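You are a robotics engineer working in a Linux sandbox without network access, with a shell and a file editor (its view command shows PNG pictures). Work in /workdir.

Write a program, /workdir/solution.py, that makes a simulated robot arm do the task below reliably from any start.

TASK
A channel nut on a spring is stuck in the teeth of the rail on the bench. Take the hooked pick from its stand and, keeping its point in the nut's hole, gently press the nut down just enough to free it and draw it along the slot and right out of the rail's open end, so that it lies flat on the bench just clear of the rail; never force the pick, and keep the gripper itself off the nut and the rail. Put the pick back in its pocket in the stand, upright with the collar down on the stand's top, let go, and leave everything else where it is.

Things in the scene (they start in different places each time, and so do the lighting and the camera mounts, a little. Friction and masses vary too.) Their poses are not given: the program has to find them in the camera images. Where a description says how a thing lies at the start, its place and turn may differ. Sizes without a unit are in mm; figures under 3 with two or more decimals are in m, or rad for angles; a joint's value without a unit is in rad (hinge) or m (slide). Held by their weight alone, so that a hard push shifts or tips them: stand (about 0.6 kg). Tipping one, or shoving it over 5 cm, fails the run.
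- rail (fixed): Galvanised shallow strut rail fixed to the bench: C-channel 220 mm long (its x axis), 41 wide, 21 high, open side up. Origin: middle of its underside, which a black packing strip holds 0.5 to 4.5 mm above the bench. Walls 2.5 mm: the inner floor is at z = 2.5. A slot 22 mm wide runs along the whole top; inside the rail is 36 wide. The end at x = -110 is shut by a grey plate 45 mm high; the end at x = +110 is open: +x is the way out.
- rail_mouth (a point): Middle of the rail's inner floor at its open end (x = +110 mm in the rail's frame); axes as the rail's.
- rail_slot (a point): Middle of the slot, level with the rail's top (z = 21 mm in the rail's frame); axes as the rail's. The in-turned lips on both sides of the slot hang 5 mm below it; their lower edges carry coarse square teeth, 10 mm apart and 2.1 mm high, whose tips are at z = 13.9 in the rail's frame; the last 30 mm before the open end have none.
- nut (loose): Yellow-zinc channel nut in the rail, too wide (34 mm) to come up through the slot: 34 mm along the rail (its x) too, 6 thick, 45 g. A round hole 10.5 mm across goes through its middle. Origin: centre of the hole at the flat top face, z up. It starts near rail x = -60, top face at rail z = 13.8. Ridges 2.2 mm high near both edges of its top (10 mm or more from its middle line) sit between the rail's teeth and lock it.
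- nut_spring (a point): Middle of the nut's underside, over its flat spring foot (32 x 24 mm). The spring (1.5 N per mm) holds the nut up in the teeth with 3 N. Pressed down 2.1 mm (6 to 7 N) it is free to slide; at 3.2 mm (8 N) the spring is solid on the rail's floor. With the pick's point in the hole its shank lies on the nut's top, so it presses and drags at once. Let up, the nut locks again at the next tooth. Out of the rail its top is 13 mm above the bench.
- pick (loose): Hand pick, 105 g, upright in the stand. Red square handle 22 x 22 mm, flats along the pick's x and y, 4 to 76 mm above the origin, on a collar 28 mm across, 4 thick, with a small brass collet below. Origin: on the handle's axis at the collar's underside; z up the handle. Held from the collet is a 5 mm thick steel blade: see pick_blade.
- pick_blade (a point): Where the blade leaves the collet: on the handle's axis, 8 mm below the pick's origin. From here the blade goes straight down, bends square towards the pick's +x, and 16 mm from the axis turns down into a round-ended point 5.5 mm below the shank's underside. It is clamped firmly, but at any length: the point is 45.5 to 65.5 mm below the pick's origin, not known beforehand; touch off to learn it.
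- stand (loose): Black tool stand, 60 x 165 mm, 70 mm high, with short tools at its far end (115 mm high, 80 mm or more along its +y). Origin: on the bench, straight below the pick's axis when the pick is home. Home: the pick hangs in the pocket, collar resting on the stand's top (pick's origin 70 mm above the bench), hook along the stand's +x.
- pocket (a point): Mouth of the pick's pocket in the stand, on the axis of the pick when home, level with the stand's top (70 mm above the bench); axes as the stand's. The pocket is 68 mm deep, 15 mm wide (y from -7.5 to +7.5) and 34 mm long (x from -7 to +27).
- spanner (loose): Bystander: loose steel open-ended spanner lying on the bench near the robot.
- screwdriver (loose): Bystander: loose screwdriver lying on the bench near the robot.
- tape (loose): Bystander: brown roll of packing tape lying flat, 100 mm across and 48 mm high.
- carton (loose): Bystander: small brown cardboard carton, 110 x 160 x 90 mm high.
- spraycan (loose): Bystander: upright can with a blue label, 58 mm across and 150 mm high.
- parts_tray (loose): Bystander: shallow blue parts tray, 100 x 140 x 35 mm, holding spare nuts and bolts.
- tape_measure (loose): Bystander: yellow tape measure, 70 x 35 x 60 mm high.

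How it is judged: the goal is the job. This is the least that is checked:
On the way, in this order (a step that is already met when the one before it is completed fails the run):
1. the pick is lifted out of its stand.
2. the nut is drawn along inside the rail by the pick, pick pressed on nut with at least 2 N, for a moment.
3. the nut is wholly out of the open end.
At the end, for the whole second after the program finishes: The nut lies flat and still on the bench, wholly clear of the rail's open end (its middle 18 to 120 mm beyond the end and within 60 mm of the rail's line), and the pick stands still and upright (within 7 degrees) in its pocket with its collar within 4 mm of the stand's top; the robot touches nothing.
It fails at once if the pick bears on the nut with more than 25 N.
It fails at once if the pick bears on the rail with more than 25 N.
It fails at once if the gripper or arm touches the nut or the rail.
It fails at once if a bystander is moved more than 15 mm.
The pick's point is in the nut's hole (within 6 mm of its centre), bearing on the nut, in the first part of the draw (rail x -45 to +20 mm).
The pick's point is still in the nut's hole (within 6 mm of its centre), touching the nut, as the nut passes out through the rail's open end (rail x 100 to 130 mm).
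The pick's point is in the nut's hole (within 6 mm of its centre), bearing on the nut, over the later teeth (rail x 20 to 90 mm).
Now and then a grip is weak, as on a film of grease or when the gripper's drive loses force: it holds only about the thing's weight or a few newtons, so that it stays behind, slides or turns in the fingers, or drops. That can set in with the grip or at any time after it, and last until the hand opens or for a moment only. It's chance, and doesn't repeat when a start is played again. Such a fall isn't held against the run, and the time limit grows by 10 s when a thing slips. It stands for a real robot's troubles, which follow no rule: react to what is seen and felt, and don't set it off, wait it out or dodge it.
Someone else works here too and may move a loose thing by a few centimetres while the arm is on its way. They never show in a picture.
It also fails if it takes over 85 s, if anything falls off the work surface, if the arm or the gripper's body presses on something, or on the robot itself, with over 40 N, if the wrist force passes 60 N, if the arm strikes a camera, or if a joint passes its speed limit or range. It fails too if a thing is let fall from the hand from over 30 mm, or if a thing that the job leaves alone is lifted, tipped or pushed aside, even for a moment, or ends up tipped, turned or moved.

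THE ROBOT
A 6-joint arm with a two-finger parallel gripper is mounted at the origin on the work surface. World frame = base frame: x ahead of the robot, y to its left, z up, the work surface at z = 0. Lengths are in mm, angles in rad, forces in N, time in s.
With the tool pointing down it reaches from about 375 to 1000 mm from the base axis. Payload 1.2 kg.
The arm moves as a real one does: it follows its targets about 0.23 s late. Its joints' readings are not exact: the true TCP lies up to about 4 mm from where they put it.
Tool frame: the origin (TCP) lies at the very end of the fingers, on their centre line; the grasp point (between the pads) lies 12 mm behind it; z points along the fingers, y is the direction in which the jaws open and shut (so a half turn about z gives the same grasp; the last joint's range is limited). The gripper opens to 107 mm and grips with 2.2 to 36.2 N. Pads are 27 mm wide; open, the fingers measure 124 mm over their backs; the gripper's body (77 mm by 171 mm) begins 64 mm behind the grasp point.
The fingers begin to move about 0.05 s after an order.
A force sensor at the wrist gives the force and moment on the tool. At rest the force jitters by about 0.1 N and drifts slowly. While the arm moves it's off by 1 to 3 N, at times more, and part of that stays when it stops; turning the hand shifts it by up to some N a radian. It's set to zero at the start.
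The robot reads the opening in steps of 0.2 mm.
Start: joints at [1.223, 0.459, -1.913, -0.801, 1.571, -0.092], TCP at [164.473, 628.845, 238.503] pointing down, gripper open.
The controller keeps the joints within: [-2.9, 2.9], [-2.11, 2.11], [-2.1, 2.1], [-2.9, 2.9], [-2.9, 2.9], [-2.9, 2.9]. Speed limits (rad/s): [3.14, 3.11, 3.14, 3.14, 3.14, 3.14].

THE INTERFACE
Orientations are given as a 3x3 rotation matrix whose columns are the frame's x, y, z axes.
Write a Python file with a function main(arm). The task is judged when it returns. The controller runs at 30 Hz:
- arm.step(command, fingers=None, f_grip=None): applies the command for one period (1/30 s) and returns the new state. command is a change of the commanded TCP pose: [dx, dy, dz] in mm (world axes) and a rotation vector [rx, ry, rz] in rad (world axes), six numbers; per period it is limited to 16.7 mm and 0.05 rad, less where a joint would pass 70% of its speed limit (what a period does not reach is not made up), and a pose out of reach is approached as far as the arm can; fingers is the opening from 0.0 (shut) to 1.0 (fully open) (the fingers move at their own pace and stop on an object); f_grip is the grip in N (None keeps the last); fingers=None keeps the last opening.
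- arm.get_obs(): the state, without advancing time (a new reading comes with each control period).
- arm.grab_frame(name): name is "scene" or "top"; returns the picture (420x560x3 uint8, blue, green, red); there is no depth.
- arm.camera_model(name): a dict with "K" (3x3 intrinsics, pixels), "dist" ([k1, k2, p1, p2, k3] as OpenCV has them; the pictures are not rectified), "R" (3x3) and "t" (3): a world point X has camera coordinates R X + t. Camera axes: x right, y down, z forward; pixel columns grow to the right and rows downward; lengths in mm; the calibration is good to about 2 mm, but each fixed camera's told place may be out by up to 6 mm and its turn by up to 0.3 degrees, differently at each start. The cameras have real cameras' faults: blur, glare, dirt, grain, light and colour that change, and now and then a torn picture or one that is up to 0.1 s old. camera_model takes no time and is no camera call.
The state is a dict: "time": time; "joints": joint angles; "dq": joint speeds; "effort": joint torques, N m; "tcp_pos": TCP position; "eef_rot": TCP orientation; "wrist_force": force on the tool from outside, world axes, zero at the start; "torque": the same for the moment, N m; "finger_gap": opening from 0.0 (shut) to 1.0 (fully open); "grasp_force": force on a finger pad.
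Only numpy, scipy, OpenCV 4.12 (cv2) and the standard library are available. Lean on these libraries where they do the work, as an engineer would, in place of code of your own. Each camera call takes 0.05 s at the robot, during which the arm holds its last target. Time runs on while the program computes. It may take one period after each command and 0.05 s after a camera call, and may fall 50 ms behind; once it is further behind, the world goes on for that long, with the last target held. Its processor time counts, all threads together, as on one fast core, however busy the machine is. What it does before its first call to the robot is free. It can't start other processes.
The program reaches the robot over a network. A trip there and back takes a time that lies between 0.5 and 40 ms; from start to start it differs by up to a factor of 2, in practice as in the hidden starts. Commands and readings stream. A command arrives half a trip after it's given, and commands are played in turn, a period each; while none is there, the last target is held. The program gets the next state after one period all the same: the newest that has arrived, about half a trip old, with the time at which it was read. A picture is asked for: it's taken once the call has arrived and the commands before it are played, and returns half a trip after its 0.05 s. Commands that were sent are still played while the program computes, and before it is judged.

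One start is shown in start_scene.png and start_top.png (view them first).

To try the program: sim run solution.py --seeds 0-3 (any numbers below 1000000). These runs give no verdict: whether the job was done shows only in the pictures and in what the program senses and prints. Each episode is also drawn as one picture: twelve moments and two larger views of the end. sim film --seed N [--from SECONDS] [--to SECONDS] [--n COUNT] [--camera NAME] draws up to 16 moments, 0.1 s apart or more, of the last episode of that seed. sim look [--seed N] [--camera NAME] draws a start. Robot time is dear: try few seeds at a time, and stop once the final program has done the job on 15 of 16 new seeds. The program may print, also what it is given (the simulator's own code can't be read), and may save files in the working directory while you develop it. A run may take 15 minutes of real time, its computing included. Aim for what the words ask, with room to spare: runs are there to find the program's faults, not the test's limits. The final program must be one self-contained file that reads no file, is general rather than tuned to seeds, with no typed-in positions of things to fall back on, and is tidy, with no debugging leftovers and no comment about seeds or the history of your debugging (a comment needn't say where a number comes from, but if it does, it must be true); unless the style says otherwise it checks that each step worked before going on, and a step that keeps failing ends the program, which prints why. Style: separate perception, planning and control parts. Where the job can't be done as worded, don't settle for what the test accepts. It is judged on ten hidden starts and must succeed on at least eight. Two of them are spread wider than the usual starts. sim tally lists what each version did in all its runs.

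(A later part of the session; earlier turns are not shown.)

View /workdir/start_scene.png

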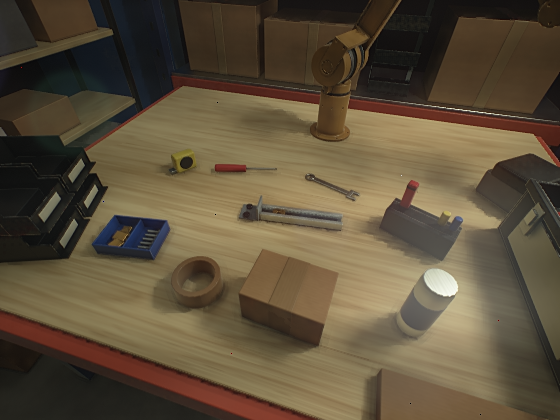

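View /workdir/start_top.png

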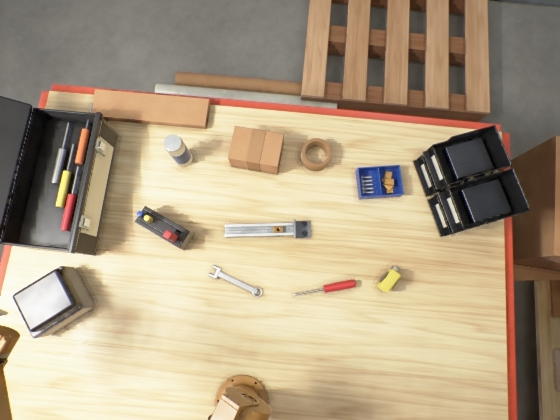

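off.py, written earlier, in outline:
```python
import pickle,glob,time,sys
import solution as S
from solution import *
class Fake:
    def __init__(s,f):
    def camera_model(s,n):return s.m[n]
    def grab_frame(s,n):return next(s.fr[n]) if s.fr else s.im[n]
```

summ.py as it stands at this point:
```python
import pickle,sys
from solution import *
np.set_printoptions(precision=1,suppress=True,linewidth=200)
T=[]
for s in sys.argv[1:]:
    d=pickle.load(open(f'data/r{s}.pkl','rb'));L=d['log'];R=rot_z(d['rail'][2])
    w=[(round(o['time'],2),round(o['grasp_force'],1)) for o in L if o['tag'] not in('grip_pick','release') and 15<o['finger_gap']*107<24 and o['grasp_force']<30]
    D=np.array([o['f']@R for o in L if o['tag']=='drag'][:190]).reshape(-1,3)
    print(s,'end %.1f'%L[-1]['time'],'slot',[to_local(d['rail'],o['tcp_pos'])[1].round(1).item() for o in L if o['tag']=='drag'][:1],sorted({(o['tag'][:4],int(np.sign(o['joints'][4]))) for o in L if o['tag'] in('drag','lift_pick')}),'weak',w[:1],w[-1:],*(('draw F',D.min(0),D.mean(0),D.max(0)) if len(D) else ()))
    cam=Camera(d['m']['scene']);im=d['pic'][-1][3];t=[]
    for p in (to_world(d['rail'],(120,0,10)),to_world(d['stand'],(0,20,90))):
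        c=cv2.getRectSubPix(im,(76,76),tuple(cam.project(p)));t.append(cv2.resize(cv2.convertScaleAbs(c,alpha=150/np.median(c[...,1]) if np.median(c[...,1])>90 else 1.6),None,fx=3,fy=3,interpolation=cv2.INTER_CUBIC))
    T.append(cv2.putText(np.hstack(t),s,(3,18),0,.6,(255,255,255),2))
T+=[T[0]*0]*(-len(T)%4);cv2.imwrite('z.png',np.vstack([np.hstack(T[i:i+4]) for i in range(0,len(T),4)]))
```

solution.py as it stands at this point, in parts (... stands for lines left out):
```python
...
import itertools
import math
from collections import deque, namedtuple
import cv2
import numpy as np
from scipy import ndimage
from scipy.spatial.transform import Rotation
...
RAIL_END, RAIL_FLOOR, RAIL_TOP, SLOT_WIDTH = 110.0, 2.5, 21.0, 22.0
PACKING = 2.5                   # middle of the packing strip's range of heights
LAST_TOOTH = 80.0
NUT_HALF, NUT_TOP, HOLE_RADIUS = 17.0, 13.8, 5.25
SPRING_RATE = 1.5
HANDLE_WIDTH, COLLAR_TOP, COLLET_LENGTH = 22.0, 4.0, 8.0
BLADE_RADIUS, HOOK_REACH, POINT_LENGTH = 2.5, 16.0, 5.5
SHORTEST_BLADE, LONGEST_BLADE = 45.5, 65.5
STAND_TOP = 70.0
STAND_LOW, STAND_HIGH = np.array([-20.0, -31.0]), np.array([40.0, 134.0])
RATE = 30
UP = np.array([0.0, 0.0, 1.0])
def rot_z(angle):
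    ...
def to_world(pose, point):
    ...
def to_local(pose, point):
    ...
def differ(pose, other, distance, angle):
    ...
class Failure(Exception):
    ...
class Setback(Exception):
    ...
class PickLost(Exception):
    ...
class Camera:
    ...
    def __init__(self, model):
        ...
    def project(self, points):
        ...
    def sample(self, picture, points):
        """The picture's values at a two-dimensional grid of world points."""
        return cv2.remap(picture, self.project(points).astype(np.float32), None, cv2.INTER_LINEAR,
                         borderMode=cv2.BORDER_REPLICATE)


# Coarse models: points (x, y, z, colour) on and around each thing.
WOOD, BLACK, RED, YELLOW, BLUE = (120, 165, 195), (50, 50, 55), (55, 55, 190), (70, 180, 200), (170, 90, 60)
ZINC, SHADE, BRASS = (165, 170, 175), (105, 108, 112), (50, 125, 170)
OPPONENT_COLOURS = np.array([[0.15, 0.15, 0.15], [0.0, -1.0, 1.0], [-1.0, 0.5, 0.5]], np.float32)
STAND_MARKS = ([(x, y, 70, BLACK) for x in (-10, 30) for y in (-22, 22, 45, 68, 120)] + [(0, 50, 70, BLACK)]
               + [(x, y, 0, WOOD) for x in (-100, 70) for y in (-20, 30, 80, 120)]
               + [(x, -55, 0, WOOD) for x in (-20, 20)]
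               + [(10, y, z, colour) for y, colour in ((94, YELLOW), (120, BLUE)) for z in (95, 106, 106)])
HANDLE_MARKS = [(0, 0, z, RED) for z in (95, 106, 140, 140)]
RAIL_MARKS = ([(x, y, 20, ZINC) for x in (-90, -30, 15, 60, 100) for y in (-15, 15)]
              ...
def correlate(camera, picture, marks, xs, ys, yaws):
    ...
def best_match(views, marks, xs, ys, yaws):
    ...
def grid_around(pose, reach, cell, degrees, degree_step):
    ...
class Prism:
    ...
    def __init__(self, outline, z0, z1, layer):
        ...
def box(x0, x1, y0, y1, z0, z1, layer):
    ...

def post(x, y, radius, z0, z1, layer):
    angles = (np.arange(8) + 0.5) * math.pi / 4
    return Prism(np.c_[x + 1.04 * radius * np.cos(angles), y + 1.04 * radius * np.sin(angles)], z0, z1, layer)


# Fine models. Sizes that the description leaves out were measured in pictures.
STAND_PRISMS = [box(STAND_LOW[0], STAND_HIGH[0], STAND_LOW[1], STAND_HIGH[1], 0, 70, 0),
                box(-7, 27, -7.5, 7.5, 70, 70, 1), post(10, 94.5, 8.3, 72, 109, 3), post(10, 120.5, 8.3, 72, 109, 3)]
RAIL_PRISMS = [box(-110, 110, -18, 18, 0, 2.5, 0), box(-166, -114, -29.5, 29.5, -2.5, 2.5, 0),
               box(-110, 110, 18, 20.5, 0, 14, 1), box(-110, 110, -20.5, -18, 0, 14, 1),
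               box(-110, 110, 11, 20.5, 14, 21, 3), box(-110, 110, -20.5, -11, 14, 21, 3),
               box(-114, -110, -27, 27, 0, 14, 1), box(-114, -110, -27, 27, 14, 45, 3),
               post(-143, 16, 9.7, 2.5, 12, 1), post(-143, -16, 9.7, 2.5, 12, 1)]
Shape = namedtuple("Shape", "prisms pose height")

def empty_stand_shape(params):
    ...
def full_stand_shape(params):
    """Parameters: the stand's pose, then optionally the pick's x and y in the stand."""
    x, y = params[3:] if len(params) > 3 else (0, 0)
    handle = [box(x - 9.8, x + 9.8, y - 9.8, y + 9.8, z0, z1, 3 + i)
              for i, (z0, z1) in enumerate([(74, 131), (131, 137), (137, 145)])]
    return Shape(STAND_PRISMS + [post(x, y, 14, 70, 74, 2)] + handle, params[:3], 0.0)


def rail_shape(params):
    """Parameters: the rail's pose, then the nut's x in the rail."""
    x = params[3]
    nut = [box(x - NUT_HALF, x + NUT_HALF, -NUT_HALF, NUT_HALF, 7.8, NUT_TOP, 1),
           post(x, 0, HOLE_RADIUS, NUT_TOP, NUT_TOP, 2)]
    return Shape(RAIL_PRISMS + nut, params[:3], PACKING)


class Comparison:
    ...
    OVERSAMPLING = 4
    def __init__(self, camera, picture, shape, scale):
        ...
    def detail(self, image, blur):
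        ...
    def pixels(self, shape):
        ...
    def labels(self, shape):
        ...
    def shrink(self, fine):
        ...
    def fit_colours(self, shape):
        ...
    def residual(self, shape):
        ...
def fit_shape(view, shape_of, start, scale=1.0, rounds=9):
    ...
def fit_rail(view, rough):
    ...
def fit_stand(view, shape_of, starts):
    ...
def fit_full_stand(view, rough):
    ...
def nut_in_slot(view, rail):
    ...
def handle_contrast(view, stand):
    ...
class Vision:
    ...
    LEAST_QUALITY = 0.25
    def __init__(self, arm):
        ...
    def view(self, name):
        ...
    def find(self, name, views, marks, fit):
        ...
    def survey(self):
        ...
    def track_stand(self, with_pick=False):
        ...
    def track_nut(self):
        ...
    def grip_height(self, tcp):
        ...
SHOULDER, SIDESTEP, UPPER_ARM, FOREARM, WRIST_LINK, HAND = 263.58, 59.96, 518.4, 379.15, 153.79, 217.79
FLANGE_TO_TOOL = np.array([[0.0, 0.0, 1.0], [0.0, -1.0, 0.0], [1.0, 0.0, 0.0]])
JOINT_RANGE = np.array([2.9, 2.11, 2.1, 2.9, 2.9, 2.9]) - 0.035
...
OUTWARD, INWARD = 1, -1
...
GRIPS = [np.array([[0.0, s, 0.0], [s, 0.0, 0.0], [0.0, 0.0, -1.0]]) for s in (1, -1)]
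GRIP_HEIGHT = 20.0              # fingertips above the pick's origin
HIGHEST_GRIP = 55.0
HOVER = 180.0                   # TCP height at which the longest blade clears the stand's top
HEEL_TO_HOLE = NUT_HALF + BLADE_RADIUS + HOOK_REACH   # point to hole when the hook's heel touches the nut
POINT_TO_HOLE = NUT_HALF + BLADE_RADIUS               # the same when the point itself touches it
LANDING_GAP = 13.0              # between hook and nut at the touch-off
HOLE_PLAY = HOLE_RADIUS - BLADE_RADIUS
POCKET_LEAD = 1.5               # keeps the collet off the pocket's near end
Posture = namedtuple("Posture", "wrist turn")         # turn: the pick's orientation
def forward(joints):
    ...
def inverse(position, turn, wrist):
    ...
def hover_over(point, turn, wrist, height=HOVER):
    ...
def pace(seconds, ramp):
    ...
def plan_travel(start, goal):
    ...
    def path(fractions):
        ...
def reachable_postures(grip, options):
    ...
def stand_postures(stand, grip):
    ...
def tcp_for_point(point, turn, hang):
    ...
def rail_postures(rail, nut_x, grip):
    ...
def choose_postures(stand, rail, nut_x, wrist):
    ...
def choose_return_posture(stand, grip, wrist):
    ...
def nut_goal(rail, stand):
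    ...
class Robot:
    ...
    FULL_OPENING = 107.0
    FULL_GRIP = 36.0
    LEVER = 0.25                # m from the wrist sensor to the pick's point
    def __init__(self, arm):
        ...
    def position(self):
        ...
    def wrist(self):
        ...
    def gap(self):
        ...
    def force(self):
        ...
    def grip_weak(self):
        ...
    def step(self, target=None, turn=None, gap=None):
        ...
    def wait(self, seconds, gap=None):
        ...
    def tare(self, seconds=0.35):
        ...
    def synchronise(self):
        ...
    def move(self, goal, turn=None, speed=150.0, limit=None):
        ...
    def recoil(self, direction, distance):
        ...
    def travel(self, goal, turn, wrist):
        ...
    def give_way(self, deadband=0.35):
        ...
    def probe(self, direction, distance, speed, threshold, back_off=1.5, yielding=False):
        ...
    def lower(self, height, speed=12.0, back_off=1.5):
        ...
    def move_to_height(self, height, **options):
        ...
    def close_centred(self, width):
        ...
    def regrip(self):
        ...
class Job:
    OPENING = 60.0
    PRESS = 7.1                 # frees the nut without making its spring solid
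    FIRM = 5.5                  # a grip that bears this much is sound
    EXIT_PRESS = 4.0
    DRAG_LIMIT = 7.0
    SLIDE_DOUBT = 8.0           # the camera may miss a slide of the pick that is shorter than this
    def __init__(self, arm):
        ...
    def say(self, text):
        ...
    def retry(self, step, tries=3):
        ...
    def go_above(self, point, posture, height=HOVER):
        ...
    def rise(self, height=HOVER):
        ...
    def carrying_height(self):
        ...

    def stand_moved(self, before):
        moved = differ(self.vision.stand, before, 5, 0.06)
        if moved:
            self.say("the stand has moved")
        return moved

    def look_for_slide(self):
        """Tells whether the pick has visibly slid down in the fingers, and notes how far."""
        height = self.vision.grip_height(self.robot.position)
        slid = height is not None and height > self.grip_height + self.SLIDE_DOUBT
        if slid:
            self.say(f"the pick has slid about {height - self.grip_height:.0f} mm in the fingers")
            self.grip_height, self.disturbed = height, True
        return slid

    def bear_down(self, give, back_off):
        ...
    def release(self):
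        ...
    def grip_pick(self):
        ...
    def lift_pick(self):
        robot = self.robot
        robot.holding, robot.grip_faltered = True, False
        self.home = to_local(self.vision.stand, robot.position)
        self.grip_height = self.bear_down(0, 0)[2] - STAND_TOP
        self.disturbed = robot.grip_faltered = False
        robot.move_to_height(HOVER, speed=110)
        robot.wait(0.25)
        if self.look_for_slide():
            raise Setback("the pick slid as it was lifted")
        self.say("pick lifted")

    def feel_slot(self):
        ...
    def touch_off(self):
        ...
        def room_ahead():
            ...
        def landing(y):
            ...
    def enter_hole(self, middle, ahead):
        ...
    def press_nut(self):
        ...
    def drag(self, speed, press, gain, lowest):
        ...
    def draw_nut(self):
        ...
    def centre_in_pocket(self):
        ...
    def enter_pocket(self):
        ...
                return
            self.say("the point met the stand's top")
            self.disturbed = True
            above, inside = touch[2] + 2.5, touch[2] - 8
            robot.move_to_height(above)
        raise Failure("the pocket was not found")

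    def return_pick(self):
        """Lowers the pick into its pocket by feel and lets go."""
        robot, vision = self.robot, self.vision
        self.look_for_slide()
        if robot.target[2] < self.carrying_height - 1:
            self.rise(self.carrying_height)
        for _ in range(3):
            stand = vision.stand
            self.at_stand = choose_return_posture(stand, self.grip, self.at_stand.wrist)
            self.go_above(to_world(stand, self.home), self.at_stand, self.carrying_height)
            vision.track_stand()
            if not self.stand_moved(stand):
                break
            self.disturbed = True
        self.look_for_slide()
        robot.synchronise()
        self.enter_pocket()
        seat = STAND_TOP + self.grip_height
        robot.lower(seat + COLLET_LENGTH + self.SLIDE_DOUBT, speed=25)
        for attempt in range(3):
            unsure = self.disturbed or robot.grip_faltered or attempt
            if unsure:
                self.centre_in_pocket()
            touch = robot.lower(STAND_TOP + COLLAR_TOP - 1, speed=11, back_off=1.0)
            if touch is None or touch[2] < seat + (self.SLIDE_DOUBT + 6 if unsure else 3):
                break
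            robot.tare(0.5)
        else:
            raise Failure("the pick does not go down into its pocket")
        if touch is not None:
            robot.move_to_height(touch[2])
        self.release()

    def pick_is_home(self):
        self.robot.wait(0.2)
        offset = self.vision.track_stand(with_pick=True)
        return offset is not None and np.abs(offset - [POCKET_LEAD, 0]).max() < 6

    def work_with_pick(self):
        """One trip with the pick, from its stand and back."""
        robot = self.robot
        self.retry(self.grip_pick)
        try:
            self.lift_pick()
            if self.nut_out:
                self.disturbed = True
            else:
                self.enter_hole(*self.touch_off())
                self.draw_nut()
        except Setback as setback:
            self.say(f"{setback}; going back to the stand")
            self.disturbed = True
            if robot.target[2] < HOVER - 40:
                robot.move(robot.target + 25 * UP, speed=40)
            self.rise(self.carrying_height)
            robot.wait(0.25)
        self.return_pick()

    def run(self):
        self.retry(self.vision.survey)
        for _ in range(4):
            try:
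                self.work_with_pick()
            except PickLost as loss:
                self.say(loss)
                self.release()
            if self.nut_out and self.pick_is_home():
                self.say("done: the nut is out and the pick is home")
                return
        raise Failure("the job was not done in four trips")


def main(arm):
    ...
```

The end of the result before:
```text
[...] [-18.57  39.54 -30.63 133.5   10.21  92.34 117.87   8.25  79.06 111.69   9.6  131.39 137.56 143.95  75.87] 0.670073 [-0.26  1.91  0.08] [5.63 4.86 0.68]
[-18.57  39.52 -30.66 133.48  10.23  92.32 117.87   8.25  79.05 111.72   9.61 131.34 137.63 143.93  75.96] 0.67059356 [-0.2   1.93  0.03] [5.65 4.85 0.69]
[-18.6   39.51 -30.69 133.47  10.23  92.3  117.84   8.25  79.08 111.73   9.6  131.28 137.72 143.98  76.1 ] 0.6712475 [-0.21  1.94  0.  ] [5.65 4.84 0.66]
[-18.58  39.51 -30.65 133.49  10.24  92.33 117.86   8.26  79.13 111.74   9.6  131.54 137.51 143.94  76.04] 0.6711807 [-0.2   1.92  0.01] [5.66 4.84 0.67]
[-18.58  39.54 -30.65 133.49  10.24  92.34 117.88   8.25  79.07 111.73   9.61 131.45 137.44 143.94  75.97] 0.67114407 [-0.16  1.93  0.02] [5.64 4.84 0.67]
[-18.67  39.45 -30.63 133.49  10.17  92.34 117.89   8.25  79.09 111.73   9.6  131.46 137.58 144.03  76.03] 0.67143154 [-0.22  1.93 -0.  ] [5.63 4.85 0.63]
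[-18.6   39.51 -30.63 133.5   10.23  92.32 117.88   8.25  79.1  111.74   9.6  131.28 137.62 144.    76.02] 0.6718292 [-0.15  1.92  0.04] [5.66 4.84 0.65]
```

```bash
cd /workdir; cat > ed.py <<'E'
s=open('solution.py').read()
def rep(a,b):
    global s
    assert s.count(a)==1,(a,s.count(a));s=s.replace(a,b)
def cut(a,b,new):
    global s
    i=s.index(a);j=s.index(b,i);s=s[:i]+new+s[j:]
def save():open('solution.py','w').write(s)
E
python3 - <<'E'
from ed import *
cut("STAND_PRISMS =","RAIL_PRISMS",'''STAND_PRISMS = [box(-18.6, 39.5, -30.6, 133.5, 0, 70, 0), box(-7, 27, -7.5, 7.5, 70, 70, 1),
                post(10, 92.3, 8.3, 79, 112, 3), post(10, 118, 8.3, 79, 112, 3)]
''')
rep("x - 9.8, x + 9.8, y - 9.8, y + 9.8","x - 9.6, x + 9.6, y - 9.6, y + 9.6")
rep("[(74, 131), (131, 137), (137, 145)]","[(76, 131.5), (131.5, 137.5), (137.5, 144)]")
rep("((94, YELLOW), (120, BLUE))","((92, YELLOW), (118, BLUE))")
save()
E
cat > off2.py <<'E'
from off import *
rng=np.random.default_rng(0)
for s in (0,5,7,9,11,20,21,22,23,24,25):
    a=Fake(f'data/r{s}.pkl');v=Vision(a);v.survey();st=v.stand.copy();out=[];H=[]
    for o,t,n,im in a.d['pic'][2:]:
        a.im['scene']=im
        if t in('look_for_slide','slid_down'):h=v.grip_height(o['tcp_pos']);H.append(None if h is None else round(h))
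        if t in('grip_pick','return_pick','pick_is_home'):
            wp=t!='return_pick' and o['tcp_pos'][2]>150;E=[]
            for k in range(3):
                v.stand=st+(k>0)*rng.uniform(-1,1,3)*[40,40,.25];t0=time.process_time();r=v.track_stand(wp);E.append(np.abs(v.stand-st)*[1,1,57])
            out.append('%s %s %s %s %.1fs'%(t[:4],E[0].round(1),np.max(E,0).round(1),r,time.process_time()-t0))
            if t=='return_pick':v.stand=st.copy();out.append('empty->%s'%v.track_stand(True))
    print(s,H,'\n    '+'\n    '.join(out))
E
export OMP_NUM_THREADS=1; python3 off2.py > o2.txt & python3 off.py | sed 's/rail \[[^]]*\]//'; wait; cat o2.txt
```

```text
s0 1.3s  -57.7 [-3.96 -1.79  0.  ] stand [473.61 241.51  -0.61] [-7.01 -0.47  0.02] [-2.23 -1.84] (-1, -1, 0.0, 0.0) 142.0
s1 0.9s  -59.6 [ 4.32 -4.33  0.  ] stand [441.15 308.8   -0.06] [ 4.11 -5.24 -0.  ] [ 1.81 -0.27] (-1, -1, -0.0, 0.0) 142.0
s2 1.3s  -57.5 [-1.93  3.32  0.  ] stand [445.83 320.7   -0.45] [-3.5  -0.14 -0.  ] [ 1.44 -0.53] (-1, -1, 0.0, 0.0) 142.0
s3 1.0s  -59.1 [ 1.52  2.44 -0.  ] stand [485.26 328.94  -0.08] [ 0.06  0.53 -0.  ] [1.76 0.02] (-1, -1, 0.0, 0.0) 142.0
s4 1.1s  -57.3 [-0.43 -0.25  0.01] stand [512.33 248.19  -0.13] [-2.05  1.87  0.01] [-0.14 -0.89] (-1, -1, 0.0, 0.0) 142.0
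s5 1.3s  -57.4 [-0.95  0.22  0.02] stand [569.88 342.88  -0.37] [-0.57 -0.22  0.01] [0.15 0.62] (-1, -1, 0.0, 0.0) 142.0
s6 0.8s  -58.3 [ 3.42  1.81 -0.  ] stand [519.03 163.69  -0.15] [1.58 1.4  0.  ] [ 0.48 -0.84] (-1, -1, 0.0, 0.0) 142.0
s7 1.4s  -59.2 [-0.75  1.21 -0.  ] stand [509.83 234.95  -0.32] [-0.72  3.07 -0.01] [ 0.76 -1.58] (-1, -1, 0.0, 0.0) 142.0
s8 1.0s  -59.4 [ 4.5   1.64 -0.  ] stand [491.86 325.32  -0.35] [ 4.41 -0.58  0.01] [ 1.   -0.01] (-1, -1, 0.0, 0.0) 142.0
s9 0.9s  -57.9 [-2.18  0.72  0.  ] stand [538.11 123.4   -0.42] [-5.53  0.51 -0.  ] [ 1.12 -0.68] (-1, -1, 0.0, 0.0) 134.0
s10 1.3s  -57.3 [0.82 2.62 0.01] stand [493.01 272.65  -0.25] [-0.95  2.88 -0.01] [ 0.49 -0.63] (-1, -1, 0.0, 0.0) 142.0
s11 1.0s  -58.5 [ 3.45 -0.11  0.  ] stand [503.66 247.17  -0.09] [ 2.07 -2.22  0.  ] [1.07 0.05] (-1, -1, -0.0, 0.0) 142.0
r20 0.9s  -58.3 [ 2.25  0.76 -0.  ] stand [468.38 230.83  -0.33] [ 0.92  0.44 -0.  ] [ 0.68 -0.43] (-1, -1, 0.0, 0.0) 142.0
r21 1.0s  -55.9 [-3.85 -2.18  0.  ] stand [606.55 200.1    0.07] [-5.21 -3.21  0.01] [-1.14 -0.69] (-1, -1, 0.0, 0.0) 139.0
r22 1.0s  -58.4 [0.03 4.36 0.  ] stand [443.11 312.25  -0.56] [-1.95  2.33 -0.  ] [ 1.54 -0.12] (-1, -1, 0.0, 0.0) 142.0
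r23 1.2s  -59.1 [0.76 4.45 0.  ] stand [598.95 195.97  -0.25] [-2.43  3.9  -0.01] [ 1.05 -0.68] (-1, -1, 0.0, 0.0) 142.0
r24 1.3s  -58.3 [ 4.1  -1.69  0.  ] stand [474.38 354.86  -0.18] [ 3.84 -3.99 -0.01] [0.34 0.8 ] (-1, -1, 0.0, 0.0) 142.0
r25 0.9s  -57.8 [ 4.17  0.45 -0.01] stand [518.1  343.46   0.31] [ 3.91 -0.69 -0.  ] [0.94 0.1 ] (-1, -1, 0.0, 0.0) 142.0
s30 0.9s  -57.7 [ 5.34  2.58 -0.  ] stand [420.22 273.25   0.05] [ 4.27  2.62 -0.01] [1.55 0.49] (-1, -1, 0.0, 0.0) 142.0
s31 1.1s  -57.4 [-5.01 -1.78  0.  ] stand [589.24 243.72   0.38] [-6.29 -0.99  0.01] [ 0.31 -0.53] (-1, 1, 0.0, 0.0) 142.0
s32 0.9s  -58.7 [-1.64 -3.58 -0.  ] stand [511.08 358.23  -0.06] [-2.59 -4.42 -0.  ] [ 0.08 -0.39] (-1, -1, 0.0, 0.0) 142.0
s33 1.2s  -59.0 [-1.4  -0.56  0.  ] stand [473.   206.5   -0.55] [-0.76 -0.42  0.  ] [ 0.37 -0.71] (-1, -1, 0.0, 0.0) 142.0
s34 0.9s  -59.0 [1.83 0.53 0.  ] stand [521.07 253.45   0.08] [0.13 2.11 0.  ] [-0.28 -0.55] (-1, -1, 0.0, 0.0) 142.0
s35 1.3s  -59.2 [ 1.26 -3.32 -0.02] stand [618.89 317.49  -0.43] [-0.19 -3.88 -0.01] [ 0.49 -0.69] (1, -1, 0.0, 0.0) 142.0
s36 1.2s  -59.1 [ 2.11  4.2  -0.  ] stand [570.86 334.65  -0.19] [ 0.94  1.94 -0.01] [0.08 0.5 ] (-1, -1, 0.0, 0.0) 142.0
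s37 1.0s  -59.7 [ 2.9   3.62 -0.01] stand [392.98 294.41   0.1 ] [ 3.19  1.59 -0.01] [ 1.98 -0.56] (-1, -1, 0.0, 0.0) 142.0
s38 1.4s  -55.0 [-2.21 -3.31 -0.01] stand [436.79 347.33  -0.51] [-3.43 -3.03 -0.02] [-0.41 -0.39] (-1, -1, 0.0, 0.0) 142.0
s39 1.1s  -57.2 [ 4.54  3.95 -0.  ] stand [612.99 301.58   0.06] [ 2.96  1.59 -0.01] [1.36 0.11] (1, -1, -0.0, 0.0) 142.0
s40 1.3s  -55.9 [5.9  5.09 0.  ] stand [574.42 183.46  -0.49] [4.15 6.11 0.  ] [ 0.32 -1.37] (-1, -1, 0.0, 0.0) 142.0
s41 0.8s  -58.6 [-0.1  -2.87 -0.  ] stand [381.39 237.63   0.26] [-0.35 -0.76 -0.  ] [-0.94 -0.61] (-1, -1, 0.0, 0.0) 142.0
s42 1.1s  -60.0 [ 1.25 -0.51 -0.01] stand [523.91 342.76   0.32] [-0.87  1.05 -0.  ] [0.57 0.2 ] (-1, -1, 0.0, 0.0) 142.0
s43 0.9s  -58.4 [ 1.83  0.22 -0.  ] stand [444.09 347.21   0.16] [-1.11  1.47  0.01] [-0.56 -0.9 ] (-1, -1, 0.0, 0.0) 142.0
s44 1.1s  -58.1 [ 3.11 -0.02 -0.  ] stand [490.   337.76  -0.19] [ 0.73 -0.07  0.01] [ 0.11 -0.41] (-1, -1, 0.0, 0.0) 142.0
s45 1.1s  -58.1 [-5.03  2.02  0.  ] stand [588.44 252.72   0.24] [-6.34  3.12 -0.  ] [-0.71 -0.12] (-1, -1, 0.0, 0.0) 142.0
s46 1.2s  -57.7 [2.89 2.99 0.  ] stand [417.05 301.86  -0.11] [ 0.91  1.34 -0.  ] [ 1.12 -0.3 ] (-1, -1, 0.0, 0.0) 142.0
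s47 1.1s  -58.5 [-1.9  -3.8   0.01] stand [529.17 192.2    0.19] [-3.53 -5.28 -0.01] [ 0.93 -0.58] (-1, -1, 0.0, 0.0) 142.0
s48 1.1s  -57.6 [0.11 1.28 0.  ] stand [452.47 191.79  -0.52] [-1.42  0.88  0.  ] [ 0.37 -0.28] (-1, -1, 0.0, 0.0) 142.0
s49 1.1s  -59.3 [1.44 0.57 0.  ] stand [612.11 140.21   0.02] [-0.81  1.35  0.01] [ 0.14 -0.01] (-1, -1, 0.0, 0.0) 142.0
s50 1.2s  -58.8 [ 4.44  5.2  -0.02] stand [477.61 287.24  -0.21] [ 1.99  5.2  -0.  ] [ 0.6  -0.05] (-1, -1, 0.0, 0.0) 142.0
s51 1.1s  -58.0 [-0.9  -4.9   0.01] stand [398.46 294.11   0.19] [-5.01 -5.57 -0.01] [ 1.22 -0.96] (-1, -1, 0.0, 0.0) 142.0
s52 1.2s  -56.6 [ 0.43  6.63 -0.  ] stand [436.43 249.51  -0.11] [-1.24  4.42 -0.02] [ 1.8  -0.31] (-1, -1, 0.0, 0.0) 142.0
s53 1.2s  -58.5 [ 1.88  4.3  -0.  ] stand [542.38 227.65  -0.28] [ 0.96  6.29 -0.01] [ 0.83 -1.49] (-1, -1, 0.0, 0.0) 142.0
s54 0.8s  -60.0 [-1.5   1.42 -0.01] stand [439.15 211.62   0.11] [-1.77  1.47 -0.01] [ 0.03 -0.15] (-1, -1, 0.0, 0.0) 142.0
s55 1.3s  -59.2 [ 6.93 -2.75  0.  ] stand [554.4  335.25  -0.01] [ 2.5  -1.67  0.  ] [1.33 0.69] (-1, -1, 0.0, 0.0) 142.0
s56 0.9s  -56.7 [-1.83  4.02  0.  ] stand [487.71 183.34  -0.  ] [ 0.56  3.16 -0.  ] [-0.61 -0.44] (-1, -1, 0.0, 0.0) 142.0
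s57 1.1s  -57.2 [-2.98 -0.54 -0.  ] stand [513.5  208.38  -0.12] [-3.06 -0.34 -0.01] [ 0.56 -0.34] (-1, -1, 0.0, 0.0) 142.0
s58 1.1s  -58.7 [-5.45  0.04  0.  ] stand [420.65 248.72  -0.33] [-2.51  1.9  -0.  ] [-0.76 -1.06] (-1, -1, 0.0, 0.0) 142.0
s59 1.0s  -57.3 [-2.27  1.32  0.  ] stand [374.54 318.2    0.1 ] [-5.56  0.24  0.  ] [-0.13 -0.2 ] (-1, -1, 0.0, 0.0) 142.0
0 [15, 17, 18, 17] 
    grip [0. 0. 0.] [0.1 0.2 0.3] [0.61 0.27] 0.7s
    grip [0. 0. 0.] [0.2 0.3 0.3] None 0.4s
    retu [0. 0. 0.] [0.3 0.1 0. ] None 0.3s
    empty->None
5 [20, 17, 17, 19] 
    grip [0. 0. 0.] [0.1 0.1 0.1] [-0.16 -0.  ] 1.2s
    grip [0. 0. 0.] [0.1 0.1 0. ] None 0.4s
    retu [0. 0. 0.] [0.  0.1 0.1] None 0.4s
    empty->None
7 [15, 14, 13, 14] 
    grip [0. 0. 0.] [0.2 0.  0.1] [0.53 0.09] 0.8s
    grip [0. 0. 0.] [0.1 0.1 0.1] None 0.3s
    retu [0. 0. 0.] [0.1 0.  0.1] None 0.4s
    empty->None
9 [19, 20, 24, 21, 19, 19] 
    grip [0. 0. 0.] [0.1 0.1 0.1] [-0.17  0.  ] 0.7s
    grip [0. 0. 0.] [0.1 0.1 0.1] None 0.3s
    retu [0. 0. 0.] [0.1 0.1 0.1] None 0.3s
    empty->None
    grip [0. 0. 0.] [0.3 0.1 0.2] [-0.53 -0.13] 0.7s
    grip [0. 0. 0.] [0.3 0.  0.1] None 0.3s
11 [13, 16, 16, 13] 
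    grip [0. 0. 0.] [0.1 0.  0.1] [0.46 0.02] 0.6s
    grip [0. 0. 0.] [0.1 0.  0.1] None 0.3s
    retu [0. 0. 0.] [0.2 0.  0.1] None 0.3s
    empty->None
20 [21, 17, 20, 22] 
    grip [0. 0. 0.] [0.1 0.1 0. ] [1.06 0.01] 0.7s
    grip [0. 0. 0.] [0.2 0.2 0.1] None 0.3s
    retu [0. 0. 0.] [0.1 0.2 0.1] None 0.3s
    empty->None
    pick [0. 0. 0.] [0.1 0.  0.1] [ 0.23 -0.28] 0.6s
21 [17, 20, 19, 17] 
    grip [0. 0. 0.] [0.1 0.1 0.1] [ 0.21 -0.06] 0.5s
    grip [0. 0. 0.] [42.7 28.9 21.2] None 0.3s
    retu [0. 0. 0.] [0.3 0.  0.2] None 0.2s
    empty->[ 0.62 -2.05]
    pick [0. 0. 0.] [0.2 0.1 0.1] [ 0.67 -0.12] 0.6s
22 [] 
    grip [0. 0. 0.] [0.2 0.4 0.1] [0.77 0.6 ] 0.8s
    grip [0. 0. 0.] [0.4 0.5 0.2] [1.24 0.7 ] 1.0s
    grip [0. 0. 0.] [0.2 0.5 0.1] [0.68 0.6 ] 0.8s
23 [17, 20, 20, 18] 
    grip [0. 0. 0.] [0.  0.  0.1] [-1.68 -0.14] 1.0s
    grip [0. 0. 0.] [31.   7.4 14.2] None 0.5s
    retu [0. 0. 0.] [0.2 0.  0.1] None 0.4s
    empty->None
    pick [0. 0. 0.] [0.2 0.1 0.1] [-1.26 -0.12] 0.9s
24 [18, 24, 20, 17] 
    grip [0. 0. 0.] [0.2 0.  0.1] [-0.08 -0.06] 0.8s
    grip [0. 0. 0.] [0.4 0.1 0.2] None 0.4s
    retu [0. 0. 0.] [0.1 0.  0.1] None 0.4s
    empty->None
    pick [0. 0. 0.] [0.2 0.1 0.2] [1.12 0.  ] 1.0s
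25 [20, 18, 19, 19] 
    grip [0. 0. 0.] [0.1 0.  0. ] [ 0.11 -0.11] 0.8s
    grip [0. 0. 0.] [1.2 3.9 2.1] None 0.4s
    grip [0. 0. 0.] [0.1 0.1 0. ] [ 0.19 -0.16] 0.7s
    grip [0. 0. 0.] [1.5 2.2 2.8] None 0.4s
    retu [0. 0. 0.] [0.6 0.1 0.3] None 0.3s
    empty->None
    pick [0. 0. 0.] [0.6 0.2 0.3] [-0.24  0.34] 0.6s
```

```bash
cd /workdir; cat > off3.py <<'E'
from solution import *
np.set_printoptions(precision=0,suppress=True,linewidth=220)
q0=np.array([1.223,0.459,-1.913,-0.801,1.571,-0.092])
def paths(stand,rail):
    g,a,b=choose_postures(stand,rail,-58,1)
    J=lambda p,P:inverse(hover_over(p,P.turn@g,P.wrist),P.turn@g,P.wrist)
    s,l,e=J(stand,a),J(to_world(rail,(-26,0,0)),b),J(to_world(rail,(128,0,0)),b)
    return a,b,[list(plan_travel(*x)) for x in((q0,s),(s,l),(e,s))]
for st,ra in (((589,244,.38),(683,-112,1.55)),((619,317,-.43),(514,-3,1.91)),((612,140,.02),(635,-63,1.66))):
    a,b,P=paths(np.array(st),np.array(ra));print(st,ra,a.wrist,b.wrist)
    for k,p in enumerate(P):print('  %.1fs'%(len(p)/30),*[x+R[:,2]*(86 if k else 0) for x,R in p[::len(p)//12]])
rng=np.random.default_rng(1);bad=0;c={}
for i in range(400):
    st=np.array([500,250,-.1])+rng.uniform(-1,1,3)*[170,150,.75];ra=np.array([560,-90,1.57])+rng.uniform(-1,1,3)*[170,190,.6]
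    try:g,a,b=choose_postures(st,ra,-58,1);k=(a.wrist,b.wrist,abs(b.turn[2,1])>.01);c[k]=c.get(k,0)+1
    except Failure:print('unreachable',st*[1,1,57],ra*[1,1,57])
print(c)
E
python3 off3.py
```

```text
(589, 244, 0.38) (683, -112, 1.55) -1 1
  3.9s [164. 629. 238.] [179. 594. 229.] [214. 492. 228.] [247. 393. 259.] [284. 311. 311.] [335. 252. 366.] [420. 220. 402.] [533. 230. 396.] [601. 247. 353.] [633. 255. 293.] [635. 254. 236.] [616. 248. 195.] [593. 244. 180.]
  4.5s [589. 244.  94.] [632. 214. 100.] [710. 138. 151.] [746.  45. 235.] [721. -61. 324.] [ 629. -167.  387.] [ 485. -241.  404.] [ 368. -245.  381.] [ 336. -210.  308.] [ 378. -172.  213.] [ 479. -146.  131.] [ 616. -137.   92.] [ 682. -138.   94.]
  4.5s [686.  16.  94.] [623.  -2.  91.] [495. -47. 129.] [401. -98. 209.] [ 363. -150.  303.] [ 395. -190.  379.] [ 509. -186.  404.] [ 645. -111.  385.] [725. -14. 320.] [743.  78. 231.] [706. 156. 149.] [630. 219. 100.] [589. 244.  94.]
(619, 317, -0.43) (514, -3, 1.91) 1 -1
  1.8s [164. 629. 238.] [169. 626. 239.] [194. 614. 241.] [237. 591. 245.] [284. 563. 247.] [330. 533. 249.] [375. 500. 250.] [418. 467. 249.] [462. 434. 242.] [506. 403. 231.] [549. 372. 216.] [588. 342. 198.] [612. 323. 184.] [619. 317. 180.]
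  3.5s [619. 317.  94.] [596. 284.  91.] [520. 180. 108.] [446.  75. 166.] [397. -22. 253.] [ 395. -108.  346.] [ 456. -172.  399.] [ 569. -197.  399.] [ 652. -187.  347.] [ 677. -159.  257.] [ 652. -123.  170.] [595. -80. 111.] [536. -38.  93.] [523. -28.  94.]
  3.6s [471. 118.  94.] [496. 107.  93.] [575.  74. 114.] [647.  35. 175.] [683.  -9. 264.] [665. -58. 352.] [ 590. -101.  399.] [ 482. -115.  401.] [409. -81. 357.] [395. -12. 270.] [434.  78. 178.] [506. 179. 113.] [587. 278.  91.] [619. 317.  94.]
(612, 140, 0.02) (635, -63, 1.66) -1 -1
  3.5s [164. 629. 238.] [176. 605. 231.] [210. 521. 225.] [244. 421. 245.] [281. 327. 292.] [333. 249. 353.] [416. 194. 399.] [525. 175. 402.] [622. 171. 355.] [659. 163. 280.] [655. 152. 222.] [635. 144. 190.] [615. 140. 180.]
  1.6s [612. 140.  94.] [611. 137.  98.] [604. 123. 113.] [593. 100. 135.] [585.  75. 152.] [580.  51. 161.] [579.  27. 164.] [585.   3. 160.] [596. -23. 149.] [612. -50. 130.] [628. -75. 108.] [636. -87.  96.] [637. -89.  94.]
  1.6s [624.  65.  94.] [621.  65.  98.] [612.  70. 113.] [597.  77. 135.] [583.  85. 152.] [575.  92. 161.] [571. 100. 164.] [573. 108. 160.] [580. 117. 148.] [592. 127. 129.] [605. 135. 108.] [611. 139.  96.] [612. 140.  94.]
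unreachable [394. 218. -29.] [ 676. -132.  122.]
unreachable [592. 133.  32.] [ 619. -256.  113.]
unreachable [620. 145. -40.] [680. -49. 122.]
unreachable [439. 239. -18.] [645.  17.  56.]
unreachable [535. 126.   9.] [ 657. -264.  116.]
{(1, 1, np.False_): 20, (-1, -1, np.False_): 243, (1, -1, np.False_): 47, (-1, -1, np.True_): 14, (-1, 1, np.True_): 3, (-1, 1, np.False_): 59, (1, 1, np.True_): 5, (1, -1, np.True_): 4}
```

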